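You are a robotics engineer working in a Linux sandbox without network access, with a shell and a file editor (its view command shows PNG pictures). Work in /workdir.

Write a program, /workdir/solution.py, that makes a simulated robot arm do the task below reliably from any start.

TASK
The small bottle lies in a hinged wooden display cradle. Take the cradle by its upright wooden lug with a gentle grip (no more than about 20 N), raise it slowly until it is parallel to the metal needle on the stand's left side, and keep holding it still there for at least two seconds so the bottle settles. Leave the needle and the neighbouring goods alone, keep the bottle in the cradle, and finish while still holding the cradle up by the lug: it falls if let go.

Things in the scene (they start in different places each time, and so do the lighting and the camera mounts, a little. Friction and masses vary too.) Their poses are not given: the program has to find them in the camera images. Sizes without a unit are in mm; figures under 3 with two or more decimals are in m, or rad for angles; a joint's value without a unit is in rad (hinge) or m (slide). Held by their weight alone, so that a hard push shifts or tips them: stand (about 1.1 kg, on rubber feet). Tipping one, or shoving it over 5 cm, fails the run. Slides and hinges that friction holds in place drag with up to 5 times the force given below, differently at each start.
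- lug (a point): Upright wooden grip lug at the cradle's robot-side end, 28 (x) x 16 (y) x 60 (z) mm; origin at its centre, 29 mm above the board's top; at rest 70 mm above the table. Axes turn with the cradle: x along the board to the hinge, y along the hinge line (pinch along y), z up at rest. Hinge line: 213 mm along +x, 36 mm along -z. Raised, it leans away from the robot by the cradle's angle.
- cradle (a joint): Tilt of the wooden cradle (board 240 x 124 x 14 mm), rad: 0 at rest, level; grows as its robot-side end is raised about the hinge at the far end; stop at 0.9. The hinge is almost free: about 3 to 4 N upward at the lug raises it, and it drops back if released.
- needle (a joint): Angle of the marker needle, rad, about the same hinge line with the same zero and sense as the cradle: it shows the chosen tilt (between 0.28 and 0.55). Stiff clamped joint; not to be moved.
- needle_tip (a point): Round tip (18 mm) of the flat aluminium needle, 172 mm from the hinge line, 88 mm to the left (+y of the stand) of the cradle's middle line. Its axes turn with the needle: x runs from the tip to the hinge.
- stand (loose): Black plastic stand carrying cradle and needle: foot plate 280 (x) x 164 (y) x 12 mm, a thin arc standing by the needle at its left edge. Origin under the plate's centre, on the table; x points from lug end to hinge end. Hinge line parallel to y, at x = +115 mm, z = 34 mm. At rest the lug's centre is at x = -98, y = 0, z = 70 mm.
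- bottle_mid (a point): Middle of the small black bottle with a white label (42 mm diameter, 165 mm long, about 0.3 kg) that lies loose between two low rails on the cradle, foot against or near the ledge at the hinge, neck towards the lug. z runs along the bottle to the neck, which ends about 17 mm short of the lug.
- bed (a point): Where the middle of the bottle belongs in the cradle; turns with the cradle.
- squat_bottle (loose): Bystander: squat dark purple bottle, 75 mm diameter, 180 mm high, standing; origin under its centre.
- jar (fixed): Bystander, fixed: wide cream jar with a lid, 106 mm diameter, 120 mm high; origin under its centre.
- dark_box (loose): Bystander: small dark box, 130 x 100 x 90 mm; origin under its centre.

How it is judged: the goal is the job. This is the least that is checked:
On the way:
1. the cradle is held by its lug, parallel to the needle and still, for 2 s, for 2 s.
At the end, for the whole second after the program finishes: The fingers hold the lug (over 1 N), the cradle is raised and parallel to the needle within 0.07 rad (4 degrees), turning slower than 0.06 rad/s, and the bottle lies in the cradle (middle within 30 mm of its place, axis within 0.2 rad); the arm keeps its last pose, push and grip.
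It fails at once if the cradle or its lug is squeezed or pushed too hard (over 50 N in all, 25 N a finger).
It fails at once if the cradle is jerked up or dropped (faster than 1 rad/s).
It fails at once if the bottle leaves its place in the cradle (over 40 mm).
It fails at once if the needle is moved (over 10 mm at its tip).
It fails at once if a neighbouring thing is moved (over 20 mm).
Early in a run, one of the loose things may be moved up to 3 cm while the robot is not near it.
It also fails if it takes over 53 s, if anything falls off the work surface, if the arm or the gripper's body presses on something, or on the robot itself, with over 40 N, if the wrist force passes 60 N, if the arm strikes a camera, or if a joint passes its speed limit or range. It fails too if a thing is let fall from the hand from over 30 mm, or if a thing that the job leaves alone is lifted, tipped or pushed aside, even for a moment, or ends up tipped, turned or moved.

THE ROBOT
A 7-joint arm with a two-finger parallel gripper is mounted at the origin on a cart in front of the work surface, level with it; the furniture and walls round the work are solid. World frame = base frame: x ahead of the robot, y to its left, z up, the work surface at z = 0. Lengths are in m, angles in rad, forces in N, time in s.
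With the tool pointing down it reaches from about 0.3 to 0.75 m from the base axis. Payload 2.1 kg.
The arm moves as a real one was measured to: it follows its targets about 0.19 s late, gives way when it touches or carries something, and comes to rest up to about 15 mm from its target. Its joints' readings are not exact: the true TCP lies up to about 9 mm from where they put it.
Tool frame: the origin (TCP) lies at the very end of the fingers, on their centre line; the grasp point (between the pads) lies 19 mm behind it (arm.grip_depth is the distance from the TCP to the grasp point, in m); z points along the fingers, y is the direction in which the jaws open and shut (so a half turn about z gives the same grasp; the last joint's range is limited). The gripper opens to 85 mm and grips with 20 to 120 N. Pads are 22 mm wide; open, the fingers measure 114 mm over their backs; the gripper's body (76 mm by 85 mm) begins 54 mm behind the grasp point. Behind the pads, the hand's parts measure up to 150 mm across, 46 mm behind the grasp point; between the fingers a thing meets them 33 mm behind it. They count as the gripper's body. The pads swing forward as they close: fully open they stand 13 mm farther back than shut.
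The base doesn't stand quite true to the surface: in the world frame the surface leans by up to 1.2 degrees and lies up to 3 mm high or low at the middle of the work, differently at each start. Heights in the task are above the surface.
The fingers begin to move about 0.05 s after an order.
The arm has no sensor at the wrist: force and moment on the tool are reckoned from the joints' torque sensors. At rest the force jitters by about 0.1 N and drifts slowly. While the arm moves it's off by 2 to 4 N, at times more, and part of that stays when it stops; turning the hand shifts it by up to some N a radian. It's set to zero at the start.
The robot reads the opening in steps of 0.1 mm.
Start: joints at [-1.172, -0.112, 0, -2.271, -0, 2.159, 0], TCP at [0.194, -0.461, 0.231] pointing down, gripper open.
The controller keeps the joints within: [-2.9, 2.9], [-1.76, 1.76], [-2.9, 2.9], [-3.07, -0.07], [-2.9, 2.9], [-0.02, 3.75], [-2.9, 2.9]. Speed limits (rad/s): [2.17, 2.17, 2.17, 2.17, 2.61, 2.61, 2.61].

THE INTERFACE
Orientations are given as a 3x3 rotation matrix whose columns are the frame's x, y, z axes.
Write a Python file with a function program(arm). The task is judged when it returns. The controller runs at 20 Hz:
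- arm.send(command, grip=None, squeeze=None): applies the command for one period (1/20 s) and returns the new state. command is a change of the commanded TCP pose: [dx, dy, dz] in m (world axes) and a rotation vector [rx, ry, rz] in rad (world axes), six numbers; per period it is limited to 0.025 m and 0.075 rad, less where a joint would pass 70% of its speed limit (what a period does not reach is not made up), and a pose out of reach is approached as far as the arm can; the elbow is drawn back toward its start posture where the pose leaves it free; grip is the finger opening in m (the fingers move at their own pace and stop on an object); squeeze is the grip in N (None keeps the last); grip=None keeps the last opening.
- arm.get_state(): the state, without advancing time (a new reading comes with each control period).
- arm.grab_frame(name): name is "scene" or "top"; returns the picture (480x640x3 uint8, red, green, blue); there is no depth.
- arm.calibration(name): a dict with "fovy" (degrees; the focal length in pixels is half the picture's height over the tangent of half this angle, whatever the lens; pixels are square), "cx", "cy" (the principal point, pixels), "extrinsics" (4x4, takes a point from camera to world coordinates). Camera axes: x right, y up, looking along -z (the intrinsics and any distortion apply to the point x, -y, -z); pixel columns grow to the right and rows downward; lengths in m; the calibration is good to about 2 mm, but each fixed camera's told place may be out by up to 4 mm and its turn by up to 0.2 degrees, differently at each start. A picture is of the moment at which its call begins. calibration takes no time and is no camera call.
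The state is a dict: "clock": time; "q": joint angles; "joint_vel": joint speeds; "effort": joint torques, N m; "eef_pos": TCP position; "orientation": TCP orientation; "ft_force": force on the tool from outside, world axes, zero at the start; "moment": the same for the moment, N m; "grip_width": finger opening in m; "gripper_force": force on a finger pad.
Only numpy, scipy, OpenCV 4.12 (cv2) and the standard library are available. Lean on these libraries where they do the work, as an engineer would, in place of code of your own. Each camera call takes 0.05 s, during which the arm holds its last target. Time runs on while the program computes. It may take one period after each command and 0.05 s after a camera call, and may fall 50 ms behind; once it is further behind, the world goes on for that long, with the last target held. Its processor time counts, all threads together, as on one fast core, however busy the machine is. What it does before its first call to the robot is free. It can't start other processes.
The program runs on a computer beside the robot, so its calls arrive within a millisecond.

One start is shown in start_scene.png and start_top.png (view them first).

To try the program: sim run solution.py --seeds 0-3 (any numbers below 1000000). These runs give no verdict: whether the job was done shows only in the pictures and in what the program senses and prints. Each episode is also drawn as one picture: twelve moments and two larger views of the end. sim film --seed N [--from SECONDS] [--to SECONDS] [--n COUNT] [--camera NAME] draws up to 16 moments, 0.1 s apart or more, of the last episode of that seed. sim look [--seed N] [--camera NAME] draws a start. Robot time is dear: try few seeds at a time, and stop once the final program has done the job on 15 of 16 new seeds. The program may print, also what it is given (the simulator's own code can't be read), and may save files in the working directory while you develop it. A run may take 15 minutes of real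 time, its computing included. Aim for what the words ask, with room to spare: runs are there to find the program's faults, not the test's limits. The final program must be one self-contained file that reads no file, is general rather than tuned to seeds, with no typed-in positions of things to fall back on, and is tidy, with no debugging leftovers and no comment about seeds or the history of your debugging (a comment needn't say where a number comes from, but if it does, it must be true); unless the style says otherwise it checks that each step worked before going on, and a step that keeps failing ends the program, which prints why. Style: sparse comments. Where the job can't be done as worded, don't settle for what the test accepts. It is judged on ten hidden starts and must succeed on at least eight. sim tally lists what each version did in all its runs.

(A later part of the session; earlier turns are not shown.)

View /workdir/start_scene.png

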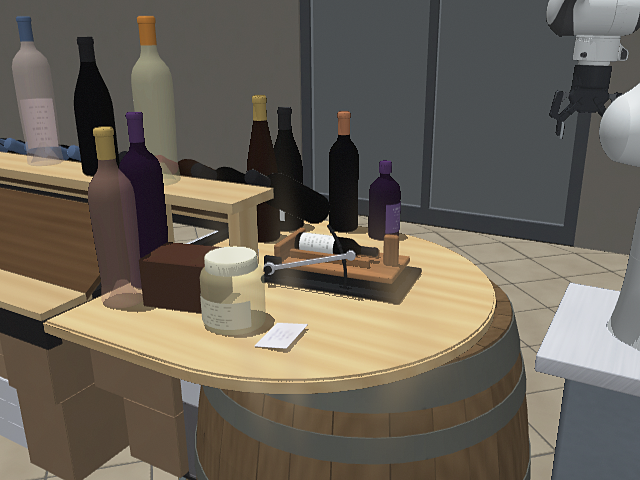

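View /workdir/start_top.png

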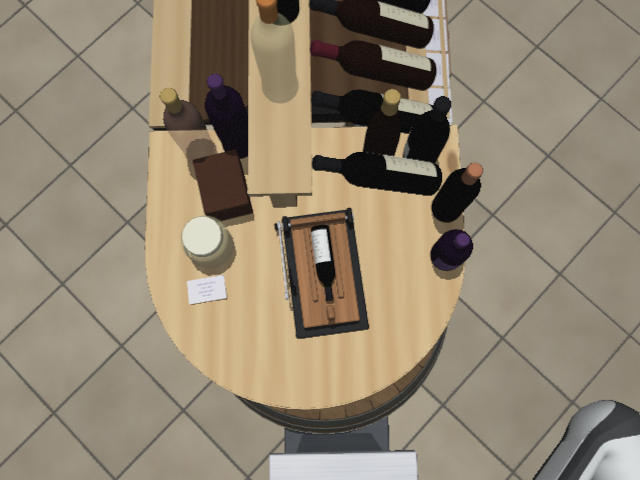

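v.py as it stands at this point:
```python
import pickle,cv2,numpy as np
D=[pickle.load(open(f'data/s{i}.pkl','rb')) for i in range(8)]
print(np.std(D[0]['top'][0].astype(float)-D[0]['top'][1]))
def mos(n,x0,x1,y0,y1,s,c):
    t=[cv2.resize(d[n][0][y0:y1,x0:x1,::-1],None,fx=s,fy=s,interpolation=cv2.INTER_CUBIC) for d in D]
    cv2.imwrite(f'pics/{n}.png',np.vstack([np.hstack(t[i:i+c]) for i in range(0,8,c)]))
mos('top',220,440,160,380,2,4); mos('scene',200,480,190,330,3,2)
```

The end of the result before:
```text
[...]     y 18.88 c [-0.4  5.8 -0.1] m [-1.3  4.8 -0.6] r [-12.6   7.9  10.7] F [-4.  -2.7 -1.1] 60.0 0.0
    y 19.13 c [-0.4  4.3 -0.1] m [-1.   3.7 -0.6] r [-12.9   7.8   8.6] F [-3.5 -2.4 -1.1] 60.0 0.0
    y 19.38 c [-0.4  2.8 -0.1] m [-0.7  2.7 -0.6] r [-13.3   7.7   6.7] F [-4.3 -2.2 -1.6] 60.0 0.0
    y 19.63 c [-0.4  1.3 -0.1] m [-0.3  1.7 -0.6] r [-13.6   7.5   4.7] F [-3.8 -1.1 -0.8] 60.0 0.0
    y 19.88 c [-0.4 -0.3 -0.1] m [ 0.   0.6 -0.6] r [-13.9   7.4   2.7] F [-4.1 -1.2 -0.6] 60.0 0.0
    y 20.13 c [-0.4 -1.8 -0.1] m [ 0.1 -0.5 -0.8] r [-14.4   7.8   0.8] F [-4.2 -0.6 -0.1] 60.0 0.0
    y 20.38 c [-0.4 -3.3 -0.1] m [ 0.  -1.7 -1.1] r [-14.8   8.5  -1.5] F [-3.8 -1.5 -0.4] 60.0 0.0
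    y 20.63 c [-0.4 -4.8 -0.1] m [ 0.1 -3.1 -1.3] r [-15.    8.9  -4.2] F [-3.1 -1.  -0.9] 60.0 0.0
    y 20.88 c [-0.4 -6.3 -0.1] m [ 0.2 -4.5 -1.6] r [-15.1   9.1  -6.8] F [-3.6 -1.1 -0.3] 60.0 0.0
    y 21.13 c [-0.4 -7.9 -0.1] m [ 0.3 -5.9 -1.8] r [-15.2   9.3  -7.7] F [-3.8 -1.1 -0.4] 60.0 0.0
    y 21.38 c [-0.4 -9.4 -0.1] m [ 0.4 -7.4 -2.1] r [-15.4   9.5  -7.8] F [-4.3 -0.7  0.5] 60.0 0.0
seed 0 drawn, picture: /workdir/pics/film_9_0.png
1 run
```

```bash
cd /workdir; python3 - <<'E'
s=open('e1.py').read()
i=s.index("    H=G+")
s=s[:i]+'''    import pickle
    na=needle_angle(*V[1],s)[0]; print('needle',na,s.params*1e3)
    D={'cal_top':arm.calibration('top'),'cal_scene':arm.calibration('scene'),'top':[V[0][1].astype('uint8')],'scene':[V[1][1].astype('uint8')],'log':[]}
    H=G+[0,0,.08]
    move(H,R,3,'go',1000,grip=.06,squeeze=20); move(H,R,.5,'w',1000)
    move(G,R,1.5,'dn',1000); st=move(G,R,.5,'w',10)
    for i in range(20):
        st=send(C[0]+.1*(G-st['eef_pos']),rot(.1*Rotation.from_matrix(R@st['orientation'].T).as_rotvec())@C[1],'int',10,grip=.048)
    D['log'].append((arm.grab_frame('scene'),st,0))
    y=s.axes[:,1]; p0=st['eef_pos']; c0=C[0]
    for w in np.arange(.048,.01,-.0007):
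        st=send(c0+.7*y*(y@(st['eef_pos']-p0)),C[1],'cl',6,grip=w)
    st=move(*C,.5,'w',5,grip=0)
    D['log'].append((arm.grab_frame('scene'),st,0))
    h=s.world(HINGE); c0,r0=C; p0=st['eef_pos']
    def ang(st):
        a,b=(p0-h)@s.axes,(st['eef_pos']-h)@s.axes
        return np.arctan2(b[2],-b[0])-np.arctan2(a[2],-a[0]), (np.hypot(*b[::2])-np.hypot(*a[::2]))*1e3
    for u in np.linspace(0,1,120):
        Q=rot(y*na*u*u*(3-2*u)); st=send(h+Q@(c0-h),Q@r0,'up %.3f %.3f %.1f'%(na*u*u*(3-2*u),*ang(st)),8)
    for i in range(4):
        st=move(*C,.5,'h %.3f %.1f'%ang(st),10)
    D['log'].append((arm.grab_frame('scene'),st,ang(st)[0])); D['topend']=arm.grab_frame('top')
    pickle.dump(D,open('data/l%d.pkl'%(na*1e4),'wb'))
'''
open('e2.py','w').write(s)
E
sim run e2.py --seeds 1,4,7 || sim run e2.py --seeds 1-2
```

```text
seed 1: ran (19.62 s, 0.27 s of it while the program computed)
  peaks (forces smoothed over 0.04 s; joint_speed as a share of its limit): {'wrist_N': 4.93, 'joint_speed': 0.23}
  printed:
    needle 0.38168873398000347 [ 553.2   49.    -1.9    3.    14.7  323.7 -130.7 1249.2 -320.  -915.7]
    w 5.87 c [0. 0. 0.] m [-1.7  0.7  0.6] r [14.2  7.1  5.8] F [2.2 4.5 1.4] 60.0 0.0
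    int 6.37 c [ 1.1 -0.5 -0.7] m [0.1 0.3 1. ] r [19.1  7.9  6.9] F [1.  5.2 0.4] 48.0 0.0
    int 6.87 c [ 0.6 -0.7 -1.6] m [ 0.3 -0.1  0.4] r [15.8  6.9  5.3] F [2.3 5.5 0.6] 48.0 0.0
    cl 7.02 c [ 0.6 -0.7 -1.6] m [ 0.2 -0.1  0.2] r [15.3  6.8  5.3] F [2.8 5.2 0.8] 48.0 0.0
    cl 7.32 c [ 0.6 -0.8 -1.6] m [ 0.1 -0.3  0.1] r [14.3  7.   5.3] F [2.4 5.1 0.8] 43.8 0.0
    cl 7.62 c [ 0.6 -1.  -1.6] m [ 0.  -0.6  0.1] r [13.3  7.2  5.3] F [2.2 5.3 0.7] 39.6 0.0
    cl 7.92 c [ 0.6 -1.2 -1.6] m [-0.1 -0.9  0. ] r [12.5  7.4  5.1] F [2.5 5.  1. ] 35.4 0.0
    cl 8.22 c [ 0.6 -1.5 -1.6] m [-0.2 -1.2  0. ] r [11.7  7.6  4.8] F [2.8 5.  1.2] 31.2 0.0
    cl 8.52 c [ 0.6 -2.6 -1.6] m [-0.3 -3.2  0.1] r [10.4  6.2  1.2] F [2.4 4.8 1.3] 27.0 0.0
    cl 8.82 c [ 0.6 -4.1 -1.6] m [-0.4 -5.3  0.1] r [ 9.3  4.8 -2.8] F [2.5 4.9 1.3] 22.8 0.0
    cl 9.12 c [ 0.6 -5.6 -1.6] m [-0.6 -7.4  0.2] r [ 8.2  3.5 -6.7] F [2.7 4.  1. ] 18.6 0.2
    cl 9.42 c [ 0.6 -6.5 -1.6] m [-0.7 -8.4  0.2] r [ 6.8  3.  -7.3] F [1.1 3.9 3.8] 16.0 19.4
    w 9.92 c [ 0.6 -6.5 -1.6] m [-0.7 -8.4  0.2] r [ 6.2  3.2 -6.9] F [0.9 4.  4.6] 16.0 19.4
    w 10.17 c [ 0.6 -6.5 -1.6] m [-0.7 -8.4  0.2] r [ 5.9  3.3 -6.8] F [0.9 4.  4.9] 16.0 19.3
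    up 0.001 -0.000 0.0 10.47 c [ 0.7 -6.5 -1.3] m [-0.7 -8.4  0.2] r [ 5.7  2.1 -6.6] F [0.9 4.  5. ] 16.0 19.3
    up 0.011 0.000 -0.0 10.87 c [ 1.  -6.5  0.7] m [-0.6 -8.5  0.2] r [ 5.2 -7.4 -6.4] F [0.6 3.9 5.1] 16.0 19.3
    up 0.029 0.001 -0.0 11.27 c [ 1.5 -6.5  4.5] m [-0.7 -8.4  0.4] r [  4.4 -23.7  -4.8] F [ 2.8  2.9 -1.9] 15.9 19.4
    up 0.053 0.012 0.2 11.67 c [ 2.4 -6.5  9.7] m [-0.4 -8.2  3.4] r [  6.3 -30.4   0.3] F [ 2.6  1.8 -3. ] 15.9 19.4
    up 0.084 0.037 0.4 12.07 c [ 3.6 -6.5 16.1] m [ 0.2 -8.5  8.8] r [  7.7 -32.9   6.9] F [ 2.6  1.1 -3.4] 15.8 19.5
    up 0.118 0.068 0.7 12.47 c [ 5.3 -6.5 23.2] m [ 1.2 -8.8 15.6] r [  7.7 -34.9   6.6] F [ 2.2  2.3 -2.4] 15.8 19.6
    up 0.155 0.102 1.0 12.87 c [ 7.3 -6.5 30.9] m [ 2.6 -9.2 23. ] r [  7.6 -36.    6.3] F [ 2.   3.1 -3.1] 15.8 19.6
    up 0.193 0.139 1.3 13.27 c [ 9.7 -6.5 38.7] m [ 4.3 -9.5 30.8] r [  7.4 -36.4   5.7] F [ 2.1  2.5 -2.8] 15.8 19.7
    up 0.231 0.176 1.6 13.67 c [12.4 -6.5 46.4] m [ 6.4 -9.9 38.7] r [  7.3 -36.    5.3] F [ 2.5  2.2 -3.2] 15.8 19.7
    up 0.268 0.213 1.9 14.07 c [15.3 -6.5 53.7] m [  8.8 -10.2  46.4] r [  6.8 -34.8   4.6] F [ 1.3  2.7 -3.4] 15.8 19.9
    up 0.302 0.248 2.1 14.47 c [18.2 -6.5 60.4] m [ 11.2 -10.5  53.5] r [  6.5 -32.7   4.1] F [ 0.6  2.6 -3.8] 15.8 20.0
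    up 0.332 0.281 2.4 14.87 c [20.9 -6.5 66.1] m [ 13.8 -10.7  60. ] r [  6.  -30.    3.3] F [ 1.2  3.  -3.1] 15.8 20.2
    up 0.356 0.308 2.5 15.27 c [23.2 -6.5 70.7] m [ 16.1 -10.9  65.4] r [  5.7 -26.4   2.7] F [ 0.4  2.2 -3.3] 15.8 20.3
    up 0.373 0.330 2.7 15.67 c [24.9 -6.5 73.9] m [ 17.9 -11.   69.5] r [  5.6 -21.9   2.6] F [-0.1  1.6 -2.9] 15.8 20.5
    up 0.381 0.344 2.8 16.07 c [25.8 -6.5 75.5] m [ 19.1 -11.1  72.1] r [  5.5 -16.9   2.2] F [-1.6  2.3 -2.4] 15.8 20.6
    h 0.348 2.8 16.47 c [25.9 -6.5 75.6] m [ 19.5 -11.2  72.9] r [  5.2 -13.    2.3] F [-1.6  2.2 -2. ] 15.8 20.6
    h 0.350 2.8 16.97 c [25.9 -6.5 75.6] m [ 19.5 -11.2  73. ] r [  4.6 -12.4   2.4] F [-1.6  2.3 -1.8] 15.8 20.3
    h 0.350 2.8 17.47 c [25.9 -6.5 75.6] m [ 19.5 -11.2  73. ] r [  4.1 -12.2   2.6] F [-1.6  2.5 -1.9] 15.8 20.1
    h 0.350 2.8 17.97 c [25.9 -6.5 75.6] m [ 19.5 -11.2  73. ] r [  3.6 -12.    2.8] F [-1.6  2.8 -1.8] 15.8 19.9
seed 4: ran (19.62 s, 0.28 s of it while the program computed)
  peaks (forces smoothed over 0.04 s; joint_speed as a share of its limit): {'wrist_N': 4.67, 'joint_speed': 0.19}
  printed:
    needle 0.2900655467338584 [  560.1   -19.6    -0.5     2.4    19.8   320.8   294.5  1201.   -941.1 -3326.4]
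    w 5.88 c [0. 0. 0.] m [-1.4  1.1  0.6] r [15.6  4.8  6. ] F [ 4.5 -0.9  0.8] 60.0 0.0
    int 6.38 c [ 0.9 -0.8 -0.7] m [0.3 0.4 1. ] r [20.9  4.9  7.1] F [ 3.7 -2.   1. ] 48.0 0.0
    int 6.88 c [ 0.4 -0.9 -1.5] m [ 0.3 -0.   0.3] r [17.4  4.4  5.5] F [ 4.3 -2.4  1.1] 48.0 0.0
    cl 7.03 c [ 0.4 -1.  -1.5] m [ 0.1 -0.1  0.1] r [16.8  4.5  5.5] F [ 4.3 -2.4  1.2] 48.0 0.0
    cl 7.33 c [ 0.4 -1.1 -1.5] m [ 0.  -0.3  0.1] r [15.9  4.7  5.5] F [ 4.9 -2.5  1.3] 43.8 0.0
    cl 7.62 c [ 0.4 -1.3 -1.5] m [-0.1 -0.6  0. ] r [14.9  5.1  5.4] F [ 4.8 -2.3  0.7] 39.6 0.0
    cl 7.92 c [ 0.4 -1.5 -1.5] m [-0.2 -0.8  0. ] r [14.1  5.4  5.3] F [ 5.2 -2.   0.4] 35.4 0.0
    cl 8.22 c [ 0.4 -1.7 -1.5] m [-0.3 -1.1 -0. ] r [13.3  5.7  5.1] F [ 5.6 -1.5  0.2] 31.2 0.0
    cl 8.53 c [ 0.4 -1.8 -1.5] m [-0.4 -1.4 -0. ] r [12.6  5.9  4.9] F [ 5.6 -1.3  0. ] 27.0 0.0
    cl 8.82 c [ 0.4 -3.  -1.5] m [-0.6 -3.3  0.1] r [11.   4.1  1.6] F [ 4.7 -2.8  0. ] 22.8 0.0
    cl 9.12 c [ 0.4 -4.4 -1.5] m [-0.7 -5.4  0.3] r [ 9.4  2.1 -2.2] F [ 5.1 -2.5  0.6] 18.6 0.2
    cl 9.43 c [ 0.4 -5.4 -1.5] m [-0.8 -6.4  0.3] r [ 7.8  1.3 -2.7] F [ 2.7 -2.3  3.7] 16.0 19.4
    w 9.93 c [ 0.4 -5.4 -1.5] m [-0.8 -6.4  0.3] r [ 7.2  1.6 -2.3] F [ 2.8 -2.4  4.3] 16.0 19.4
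    w 10.18 c [ 0.4 -5.4 -1.5] m [-0.8 -6.4  0.3] r [ 6.9  1.8 -2.1] F [ 2.7 -2.4  4.4] 16.0 19.4
    up 0.001 -0.000 0.0 10.47 c [ 0.4 -5.4 -1.3] m [-0.8 -6.4  0.3] r [ 6.7  0.9 -2. ] F [ 2.5 -2.3  4.7] 16.0 19.4
    up 0.008 -0.000 0.0 10.88 c [ 0.6 -5.4  0.3] m [-0.8 -6.4  0.3] r [ 6.3 -6.2 -1.8] F [ 2.3 -2.3  4.9] 15.9 19.3
    up 0.022 0.000 -0.0 11.28 c [ 1.  -5.4  3.2] m [-0.8 -6.4  0.4] r [  4.9 -19.    0.5] F [ 1.8 -2.1  3.5] 15.9 19.3
    up 0.041 0.006 0.1 11.68 c [ 1.6 -5.4  7.2] m [-0.7 -6.5  1.9] r [  5.4 -28.9   5.3] F [ 4.4 -2.7 -1.9] 15.9 19.4
    up 0.064 0.024 0.3 12.07 c [ 2.5 -5.4 12. ] m [-0.3 -6.6  6. ] r [  6.4 -30.9   7.8] F [ 4.8 -3.2 -2.6] 15.8 19.4
    up 0.090 0.048 0.6 12.47 c [ 3.6 -5.4 17.5] m [ 0.3 -6.8 11.3] r [  6.5 -32.5   7.5] F [ 4.7 -2.8 -2.8] 15.8 19.5
    up 0.118 0.074 0.9 12.88 c [ 5.  -5.4 23.3] m [ 1.1 -7.  17. ] r [  6.6 -33.3   7.7] F [ 3.3 -3.  -2.8] 15.8 19.5
    up 0.147 0.102 1.3 13.28 c [ 6.6 -5.4 29.4] m [ 2.1 -7.3 23. ] r [  6.5 -33.5   7.7] F [ 3.5 -2.8 -1.4] 15.8 19.5
    up 0.176 0.131 1.6 13.68 c [ 8.3 -5.4 35.3] m [ 3.4 -7.5 29.1] r [  6.4 -33.    7.6] F [ 3.3 -2.1 -1.9] 15.8 19.5
    up 0.204 0.159 1.9 14.07 c [10.2 -5.4 41. ] m [ 4.7 -7.7 35. ] r [  6.3 -31.9   7.5] F [ 3.4 -3.5 -1.5] 15.8 19.6
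    up 0.230 0.185 2.2 14.47 c [12.  -5.4 46.2] m [ 6.2 -7.9 40.6] r [  6.1 -30.3   7.1] F [ 3.1 -2.8 -2. ] 15.8 19.7
    up 0.252 0.210 2.5 14.88 c [13.8 -5.4 50.7] m [ 7.7 -8.1 45.6] r [  6.  -28.1   6.7] F [ 2.3 -3.3 -1.3] 15.8 19.9
    up 0.270 0.231 2.7 15.28 c [15.2 -5.4 54.3] m [ 9.  -8.2 49.9] r [  5.8 -25.4   6.4] F [ 2.2 -4.6 -2.1] 15.8 20.1
    up 0.283 0.247 2.9 15.68 c [16.3 -5.4 56.9] m [10.1 -8.3 53. ] r [  5.8 -22.1   6.3] F [ 1.7 -3.9 -0.6] 15.8 20.2
    up 0.290 0.257 3.0 16.07 c [16.9 -5.4 58.1] m [10.8 -8.4 55.1] r [  5.8 -18.4   6.2] F [ 1.  -3.5 -0.3] 15.8 20.4
    h 0.260 3.1 16.48 c [16.9 -5.4 58.2] m [11.  -8.4 55.7] r [  5.8 -15.5   6.2] F [ 0.1 -3.5 -0.6] 15.8 20.4
    h 0.261 3.1 16.98 c [16.9 -5.4 58.2] m [11.  -8.4 55.7] r [  5.3 -15.1   6.4] F [ 0.2 -3.4 -0.6] 15.8 20.0
    h 0.261 3.1 17.48 c [16.9 -5.4 58.2] m [11.  -8.5 55.7] r [  4.9 -14.8   6.5] F [ 0.2 -3.3 -0.6] 15.8 19.6
    h 0.261 3.1 17.98 c [16.9 -5.4 58.2] m [11.  -8.5 55.7] r [  4.6 -14.6   6.7] F [ 0.4 -3.1 -0.6] 15.8 19.5
seed 7: ran (19.63 s, 0.28 s of it while the program computed)
  peaks (forces smoothed over 0.04 s; joint_speed as a share of its limit): {'wrist_N': 5.9, 'joint_speed': 0.19}
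  printed:
    needle 0.48115575748099704 [  564.2   -30.8    -5.1     4.2    -0.8  -199.6   161.3 -1010.4  1772.9 -1351.6]
    w 5.88 c [0. 0. 0.] m [-2.1 -0.3  0.5] r [ 8.1 12.7  6. ] F [-1.7  1.3  0.3] 60.0 0.0
    int 6.38 c [ 1.5  0.2 -0.6] m [-0.3  0.3  0.9] r [12.2 15.7  7.1] F [-2.6  1.1  0.7] 48.0 0.0
    int 6.88 c [ 1.1 -0.2 -1.5] m [0.6 0.2 0.5] r [10.4 13.3  5.2] F [-1.3  1.2  1.5] 48.0 0.0
    cl 7.03 c [ 1.1 -0.3 -1.5] m [0.4 0.1 0.2] r [ 9.8 13.1  5.3] F [-1.6  1.   1.4] 48.0 0.0
    cl 7.33 c [ 1.1 -0.5 -1.5] m [ 0.4 -0.3  0.1] r [ 8.7 12.8  5.2] F [-1.3  1.1  1.6] 43.8 0.0
    cl 7.63 c [ 1.1 -0.8 -1.5] m [ 0.5 -0.7  0.1] r [ 7.5 12.6  5. ] F [-1.3  1.2  1.9] 39.6 0.0
    cl 7.93 c [ 1.1 -1.1 -1.5] m [ 0.5 -1.1  0. ] r [ 6.4 12.4  4.7] F [-1.5  1.5  1.8] 35.4 0.0
    cl 8.23 c [ 1.1 -1.4 -1.5] m [ 0.6 -1.5 -0. ] r [ 5.5 12.2  4.4] F [-1.3  1.   1.2] 31.2 0.0
    cl 8.53 c [ 1.1 -1.6 -1.5] m [ 0.6 -1.9 -0.1] r [ 4.6 12.1  4.1] F [-1.   0.7  1.4] 27.0 0.0
    cl 8.83 c [ 1.1 -1.9 -1.5] m [ 0.6 -2.3 -0.1] r [ 3.9 12.   3.8] F [-1.2  0.8  1. ] 22.8 0.0
    cl 9.13 c [ 1.1 -2.8 -1.5] m [ 0.8 -3.9 -0.2] r [ 3.  12.   0.8] F [-1.1  1.2  0.5] 18.6 0.0
    cl 9.43 c [ 1.1 -3.8 -1.5] m [ 0.9 -4.9 -0.3] r [ 2.4 12.1 -0.9] F [-4.3 -0.2  4.4] 16.0 20.3
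    w 9.93 c [ 1.1 -3.8 -1.5] m [ 0.8 -4.9 -0.3] r [ 1.6 12.  -0.5] F [-4.5 -0.2  5.4] 16.0 20.9
    w 10.18 c [ 1.1 -3.8 -1.5] m [ 0.9 -4.9 -0.3] r [ 1.3 11.9 -0.3] F [-4.6 -0.1  5.3] 16.0 21.2
    up 0.002 -0.000 -0.0 10.48 c [ 1.2 -3.8 -1.1] m [ 0.9 -4.9 -0.3] r [ 1.  10.2 -0.2] F [-4.6  0.   5.3] 16.0 21.4
    up 0.014 0.000 -0.0 10.88 c [ 1.5 -3.8  1.4] m [ 0.9 -4.9 -0.3] r [ 0.6 -2.   0.1] F [-4.5  0.2  4.5] 16.0 21.6
    up 0.036 0.001 0.0 11.28 c [ 2.2 -3.8  6.2] m [ 0.8 -5.  -0.1] r [  0.1 -22.9   0.1] F [-0.7  1.  -3. ] 16.0 21.1
    up 0.067 0.018 0.2 11.68 c [ 3.4 -3.8 12.7] m [ 1.2 -5.4  4.1] r [ -4.4 -30.5  -1.4] F [-1.  -0.5 -2. ] 16.0 25.7
    up 0.105 0.051 0.5 12.08 c [ 5.1 -3.8 20.7] m [ 2.2 -5.9 11.5] r [ -6.3 -33.8  -3.4] F [-1.5 -1.  -2.6] 16.0 26.9
    up 0.149 0.095 0.9 12.48 c [ 7.4 -3.8 29.6] m [ 3.8 -6.3 20.9] r [ -7.7 -37.8  -1.8] F [-1.7 -0.5 -3.6] 16.0 24.5
    up 0.195 0.138 1.3 12.88 c [10.4 -3.8 39.1] m [ 5.8 -6.9 30.2] r [ -9.  -39.5  -2.4] F [-0.9  1.2 -2.9] 16.0 24.5
    up 0.244 0.185 1.7 13.28 c [13.9 -3.8 48.8] m [ 8.3 -7.4 40. ] r [-10.6 -40.   -2.8] F [-1.4 -0.9 -1.8] 16.0 24.0
    up 0.292 0.233 2.2 13.68 c [17.8 -3.8 58.3] m [11.4 -7.8 50. ] r [-12.5 -39.7  -3.1] F [-2.6 -1.3 -2.1] 16.0 23.6
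    up 0.338 0.281 2.7 14.08 c [22.  -3.8 67.3] m [14.9 -8.2 59.6] r [-14.6 -38.4  -3.2] F [-2.1 -1.1 -2.9] 16.0 23.2
    up 0.381 0.326 3.2 14.48 c [26.3 -3.8 75.3] m [18.6 -8.6 68.6] r [-15.8 -35.7  -3.3] F [-3.7 -2.3 -1.2] 16.0 23.1
    up 0.418 0.367 3.6 14.88 c [30.3 -3.8 82.2] m [22.3 -9.  76.6] r [-16.5 -31.9  -3.4] F [-3.2 -3.3 -1.2] 16.0 23.1
    up 0.448 0.402 3.9 15.28 c [33.7 -3.8 87.7] m [25.7 -9.4 83.2] r [-17.  -27.   -3.6] F [-3.5 -2.1 -0.6] 16.0 23.1
    up 0.470 0.430 4.2 15.68 c [36.2 -3.8 91.5] m [28.5 -9.7 88.3] r [-17.3 -21.2  -3.8] F [-4.5 -2.7  0.5] 16.0 23.3
    up 0.480 0.448 4.3 16.08 c [37.5 -3.8 93.4] m [30.4 -9.9 91.4] r [-17.5 -14.5  -4. ] F [-5.  -2.4  1. ] 16.0 23.5
    h 0.453 4.4 16.48 c [37.6 -3.8 93.5] m [ 31.1 -10.   92.5] r [-17.5  -9.3  -4.2] F [-4.9 -1.7  0.7] 16.0 23.8
    h 0.455 4.4 16.98 c [37.6 -3.8 93.5] m [ 31.1 -10.   92.5] r [-17.5  -9.   -4.2] F [-4.9 -1.8  0.5] 16.0 24.0
    h 0.455 4.4 17.48 c [37.6 -3.8 93.5] m [ 31.1 -10.1  92.5] r [-17.4  -9.   -4.3] F [-4.9 -1.7  0.4] 16.0 24.1
    h 0.455 4.4 17.98 c [37.6 -3.8 93.5] m [ 31.1 -10.1  92.5] r [-17.3  -8.9  -4.3] F [-5.  -1.6  0.5] 16.0 24.2
seed 1 drawn, picture: /workdir/pics/film_12_1.png
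seed 4 drawn, picture: /workdir/pics/film_12_4.png
seed 7 drawn, picture: /workdir/pics/film_12_7.png
3 run
```

View /workdir/pics/film_12_7.png

```bash
cd /workdir; ls data; cat > v.py <<'E'
import pickle,cv2,numpy as np,glob
D=[pickle.load(open(f,'rb')) for f in sorted(glob.glob('data/l*.pkl'))]
cv2.imwrite('pics/scene.png',np.vstack([np.hstack([cv2.resize(l[0][150:320,240:450,::-1],None,fx=3,fy=3,interpolation=cv2.INTER_CUBIC) for l in d['log']]) for d in D]))
for d in D:
  for l in d['log']: print(l[1]['moment'].round(2),l[1]['q'].round(2))
E
python3 v.py
```

View /workdir/pics/scene.png

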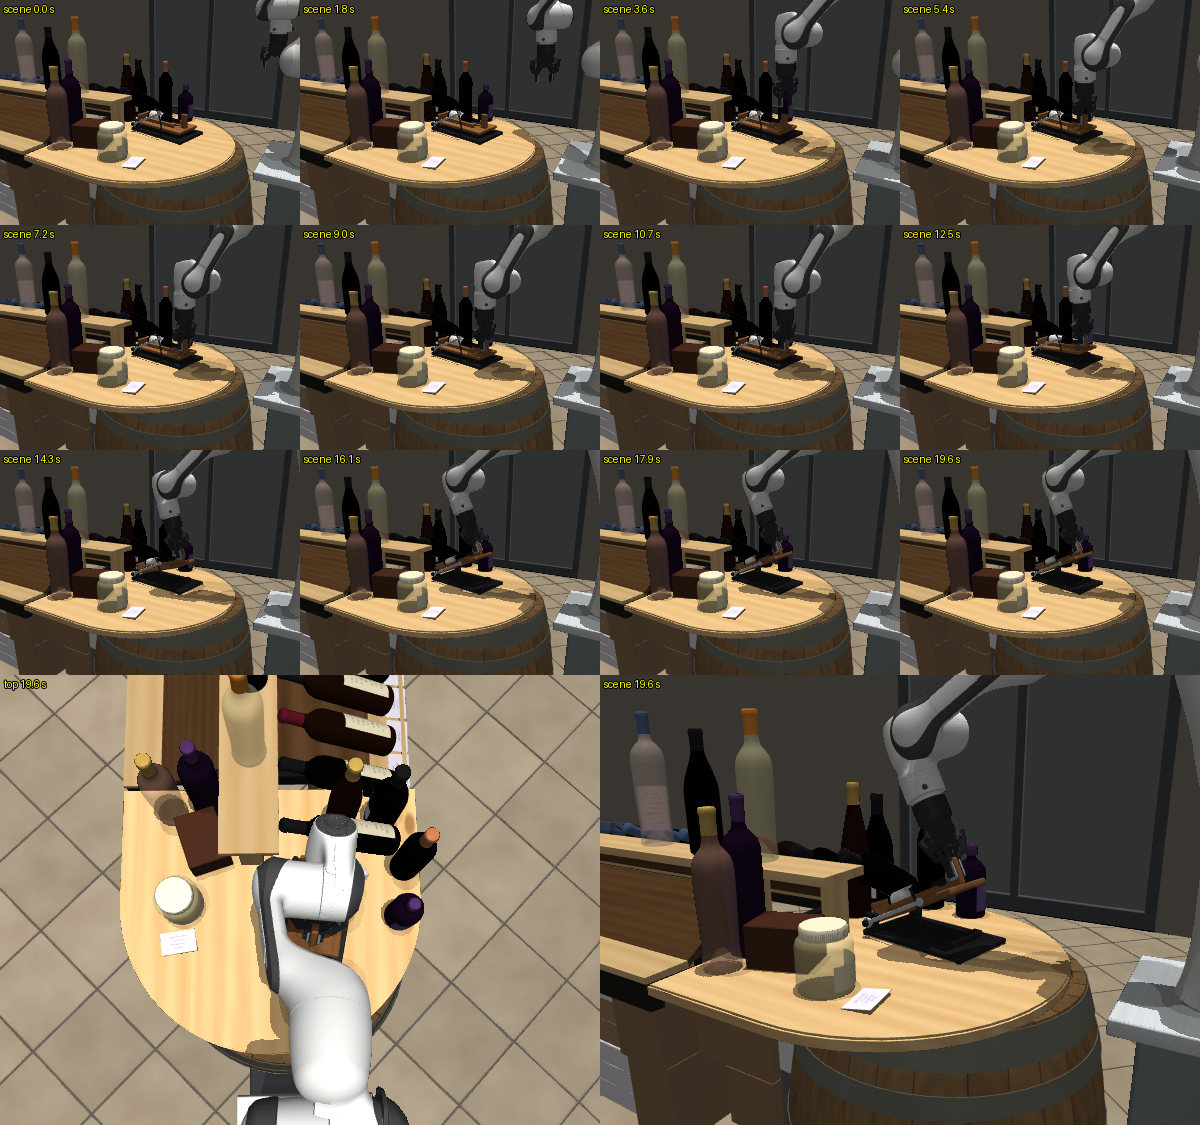

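```text
l2900.pkl
l3816.pkl
l4811.pkl
s0.pkl
s1.pkl
s2.pkl
s3.pkl
s4.pkl
s5.pkl
s6.pkl
s7.pkl
[-0.29 -0.76  0.26] [-0.2   0.13  0.09 -2.48 -0.03  2.59 -0.4 ]
[-0.6  -0.5   0.52] [-0.15  0.13  0.03 -2.48 -0.03  2.6  -0.4 ]
[-0.9  -0.91  0.45] [-0.04  0.2  -0.02 -2.16 -0.13  2.09 -0.3 ]
[ 0.05 -0.11  0.49] [-0.07  0.11  0.11 -2.51 -0.03  2.61 -0.27]
[-0.37  0.08  0.79] [-0.01  0.11  0.03 -2.52 -0.03  2.62 -0.27]
[-0.51 -0.41  0.48] [ 0.09  0.25 -0.01 -2.04 -0.1   1.93 -0.19]
[0.14 0.03 0.11] [-0.14  0.13  0.11 -2.51 -0.02  2.64  0.19]
[0.51 0.74 0.37] [-0.07  0.13  0.04 -2.51 -0.02  2.64  0.19]
[ 0.2  -0.13  0.16] [-0.08  0.35  0.01 -1.86  0.03  1.75  0.12]
```

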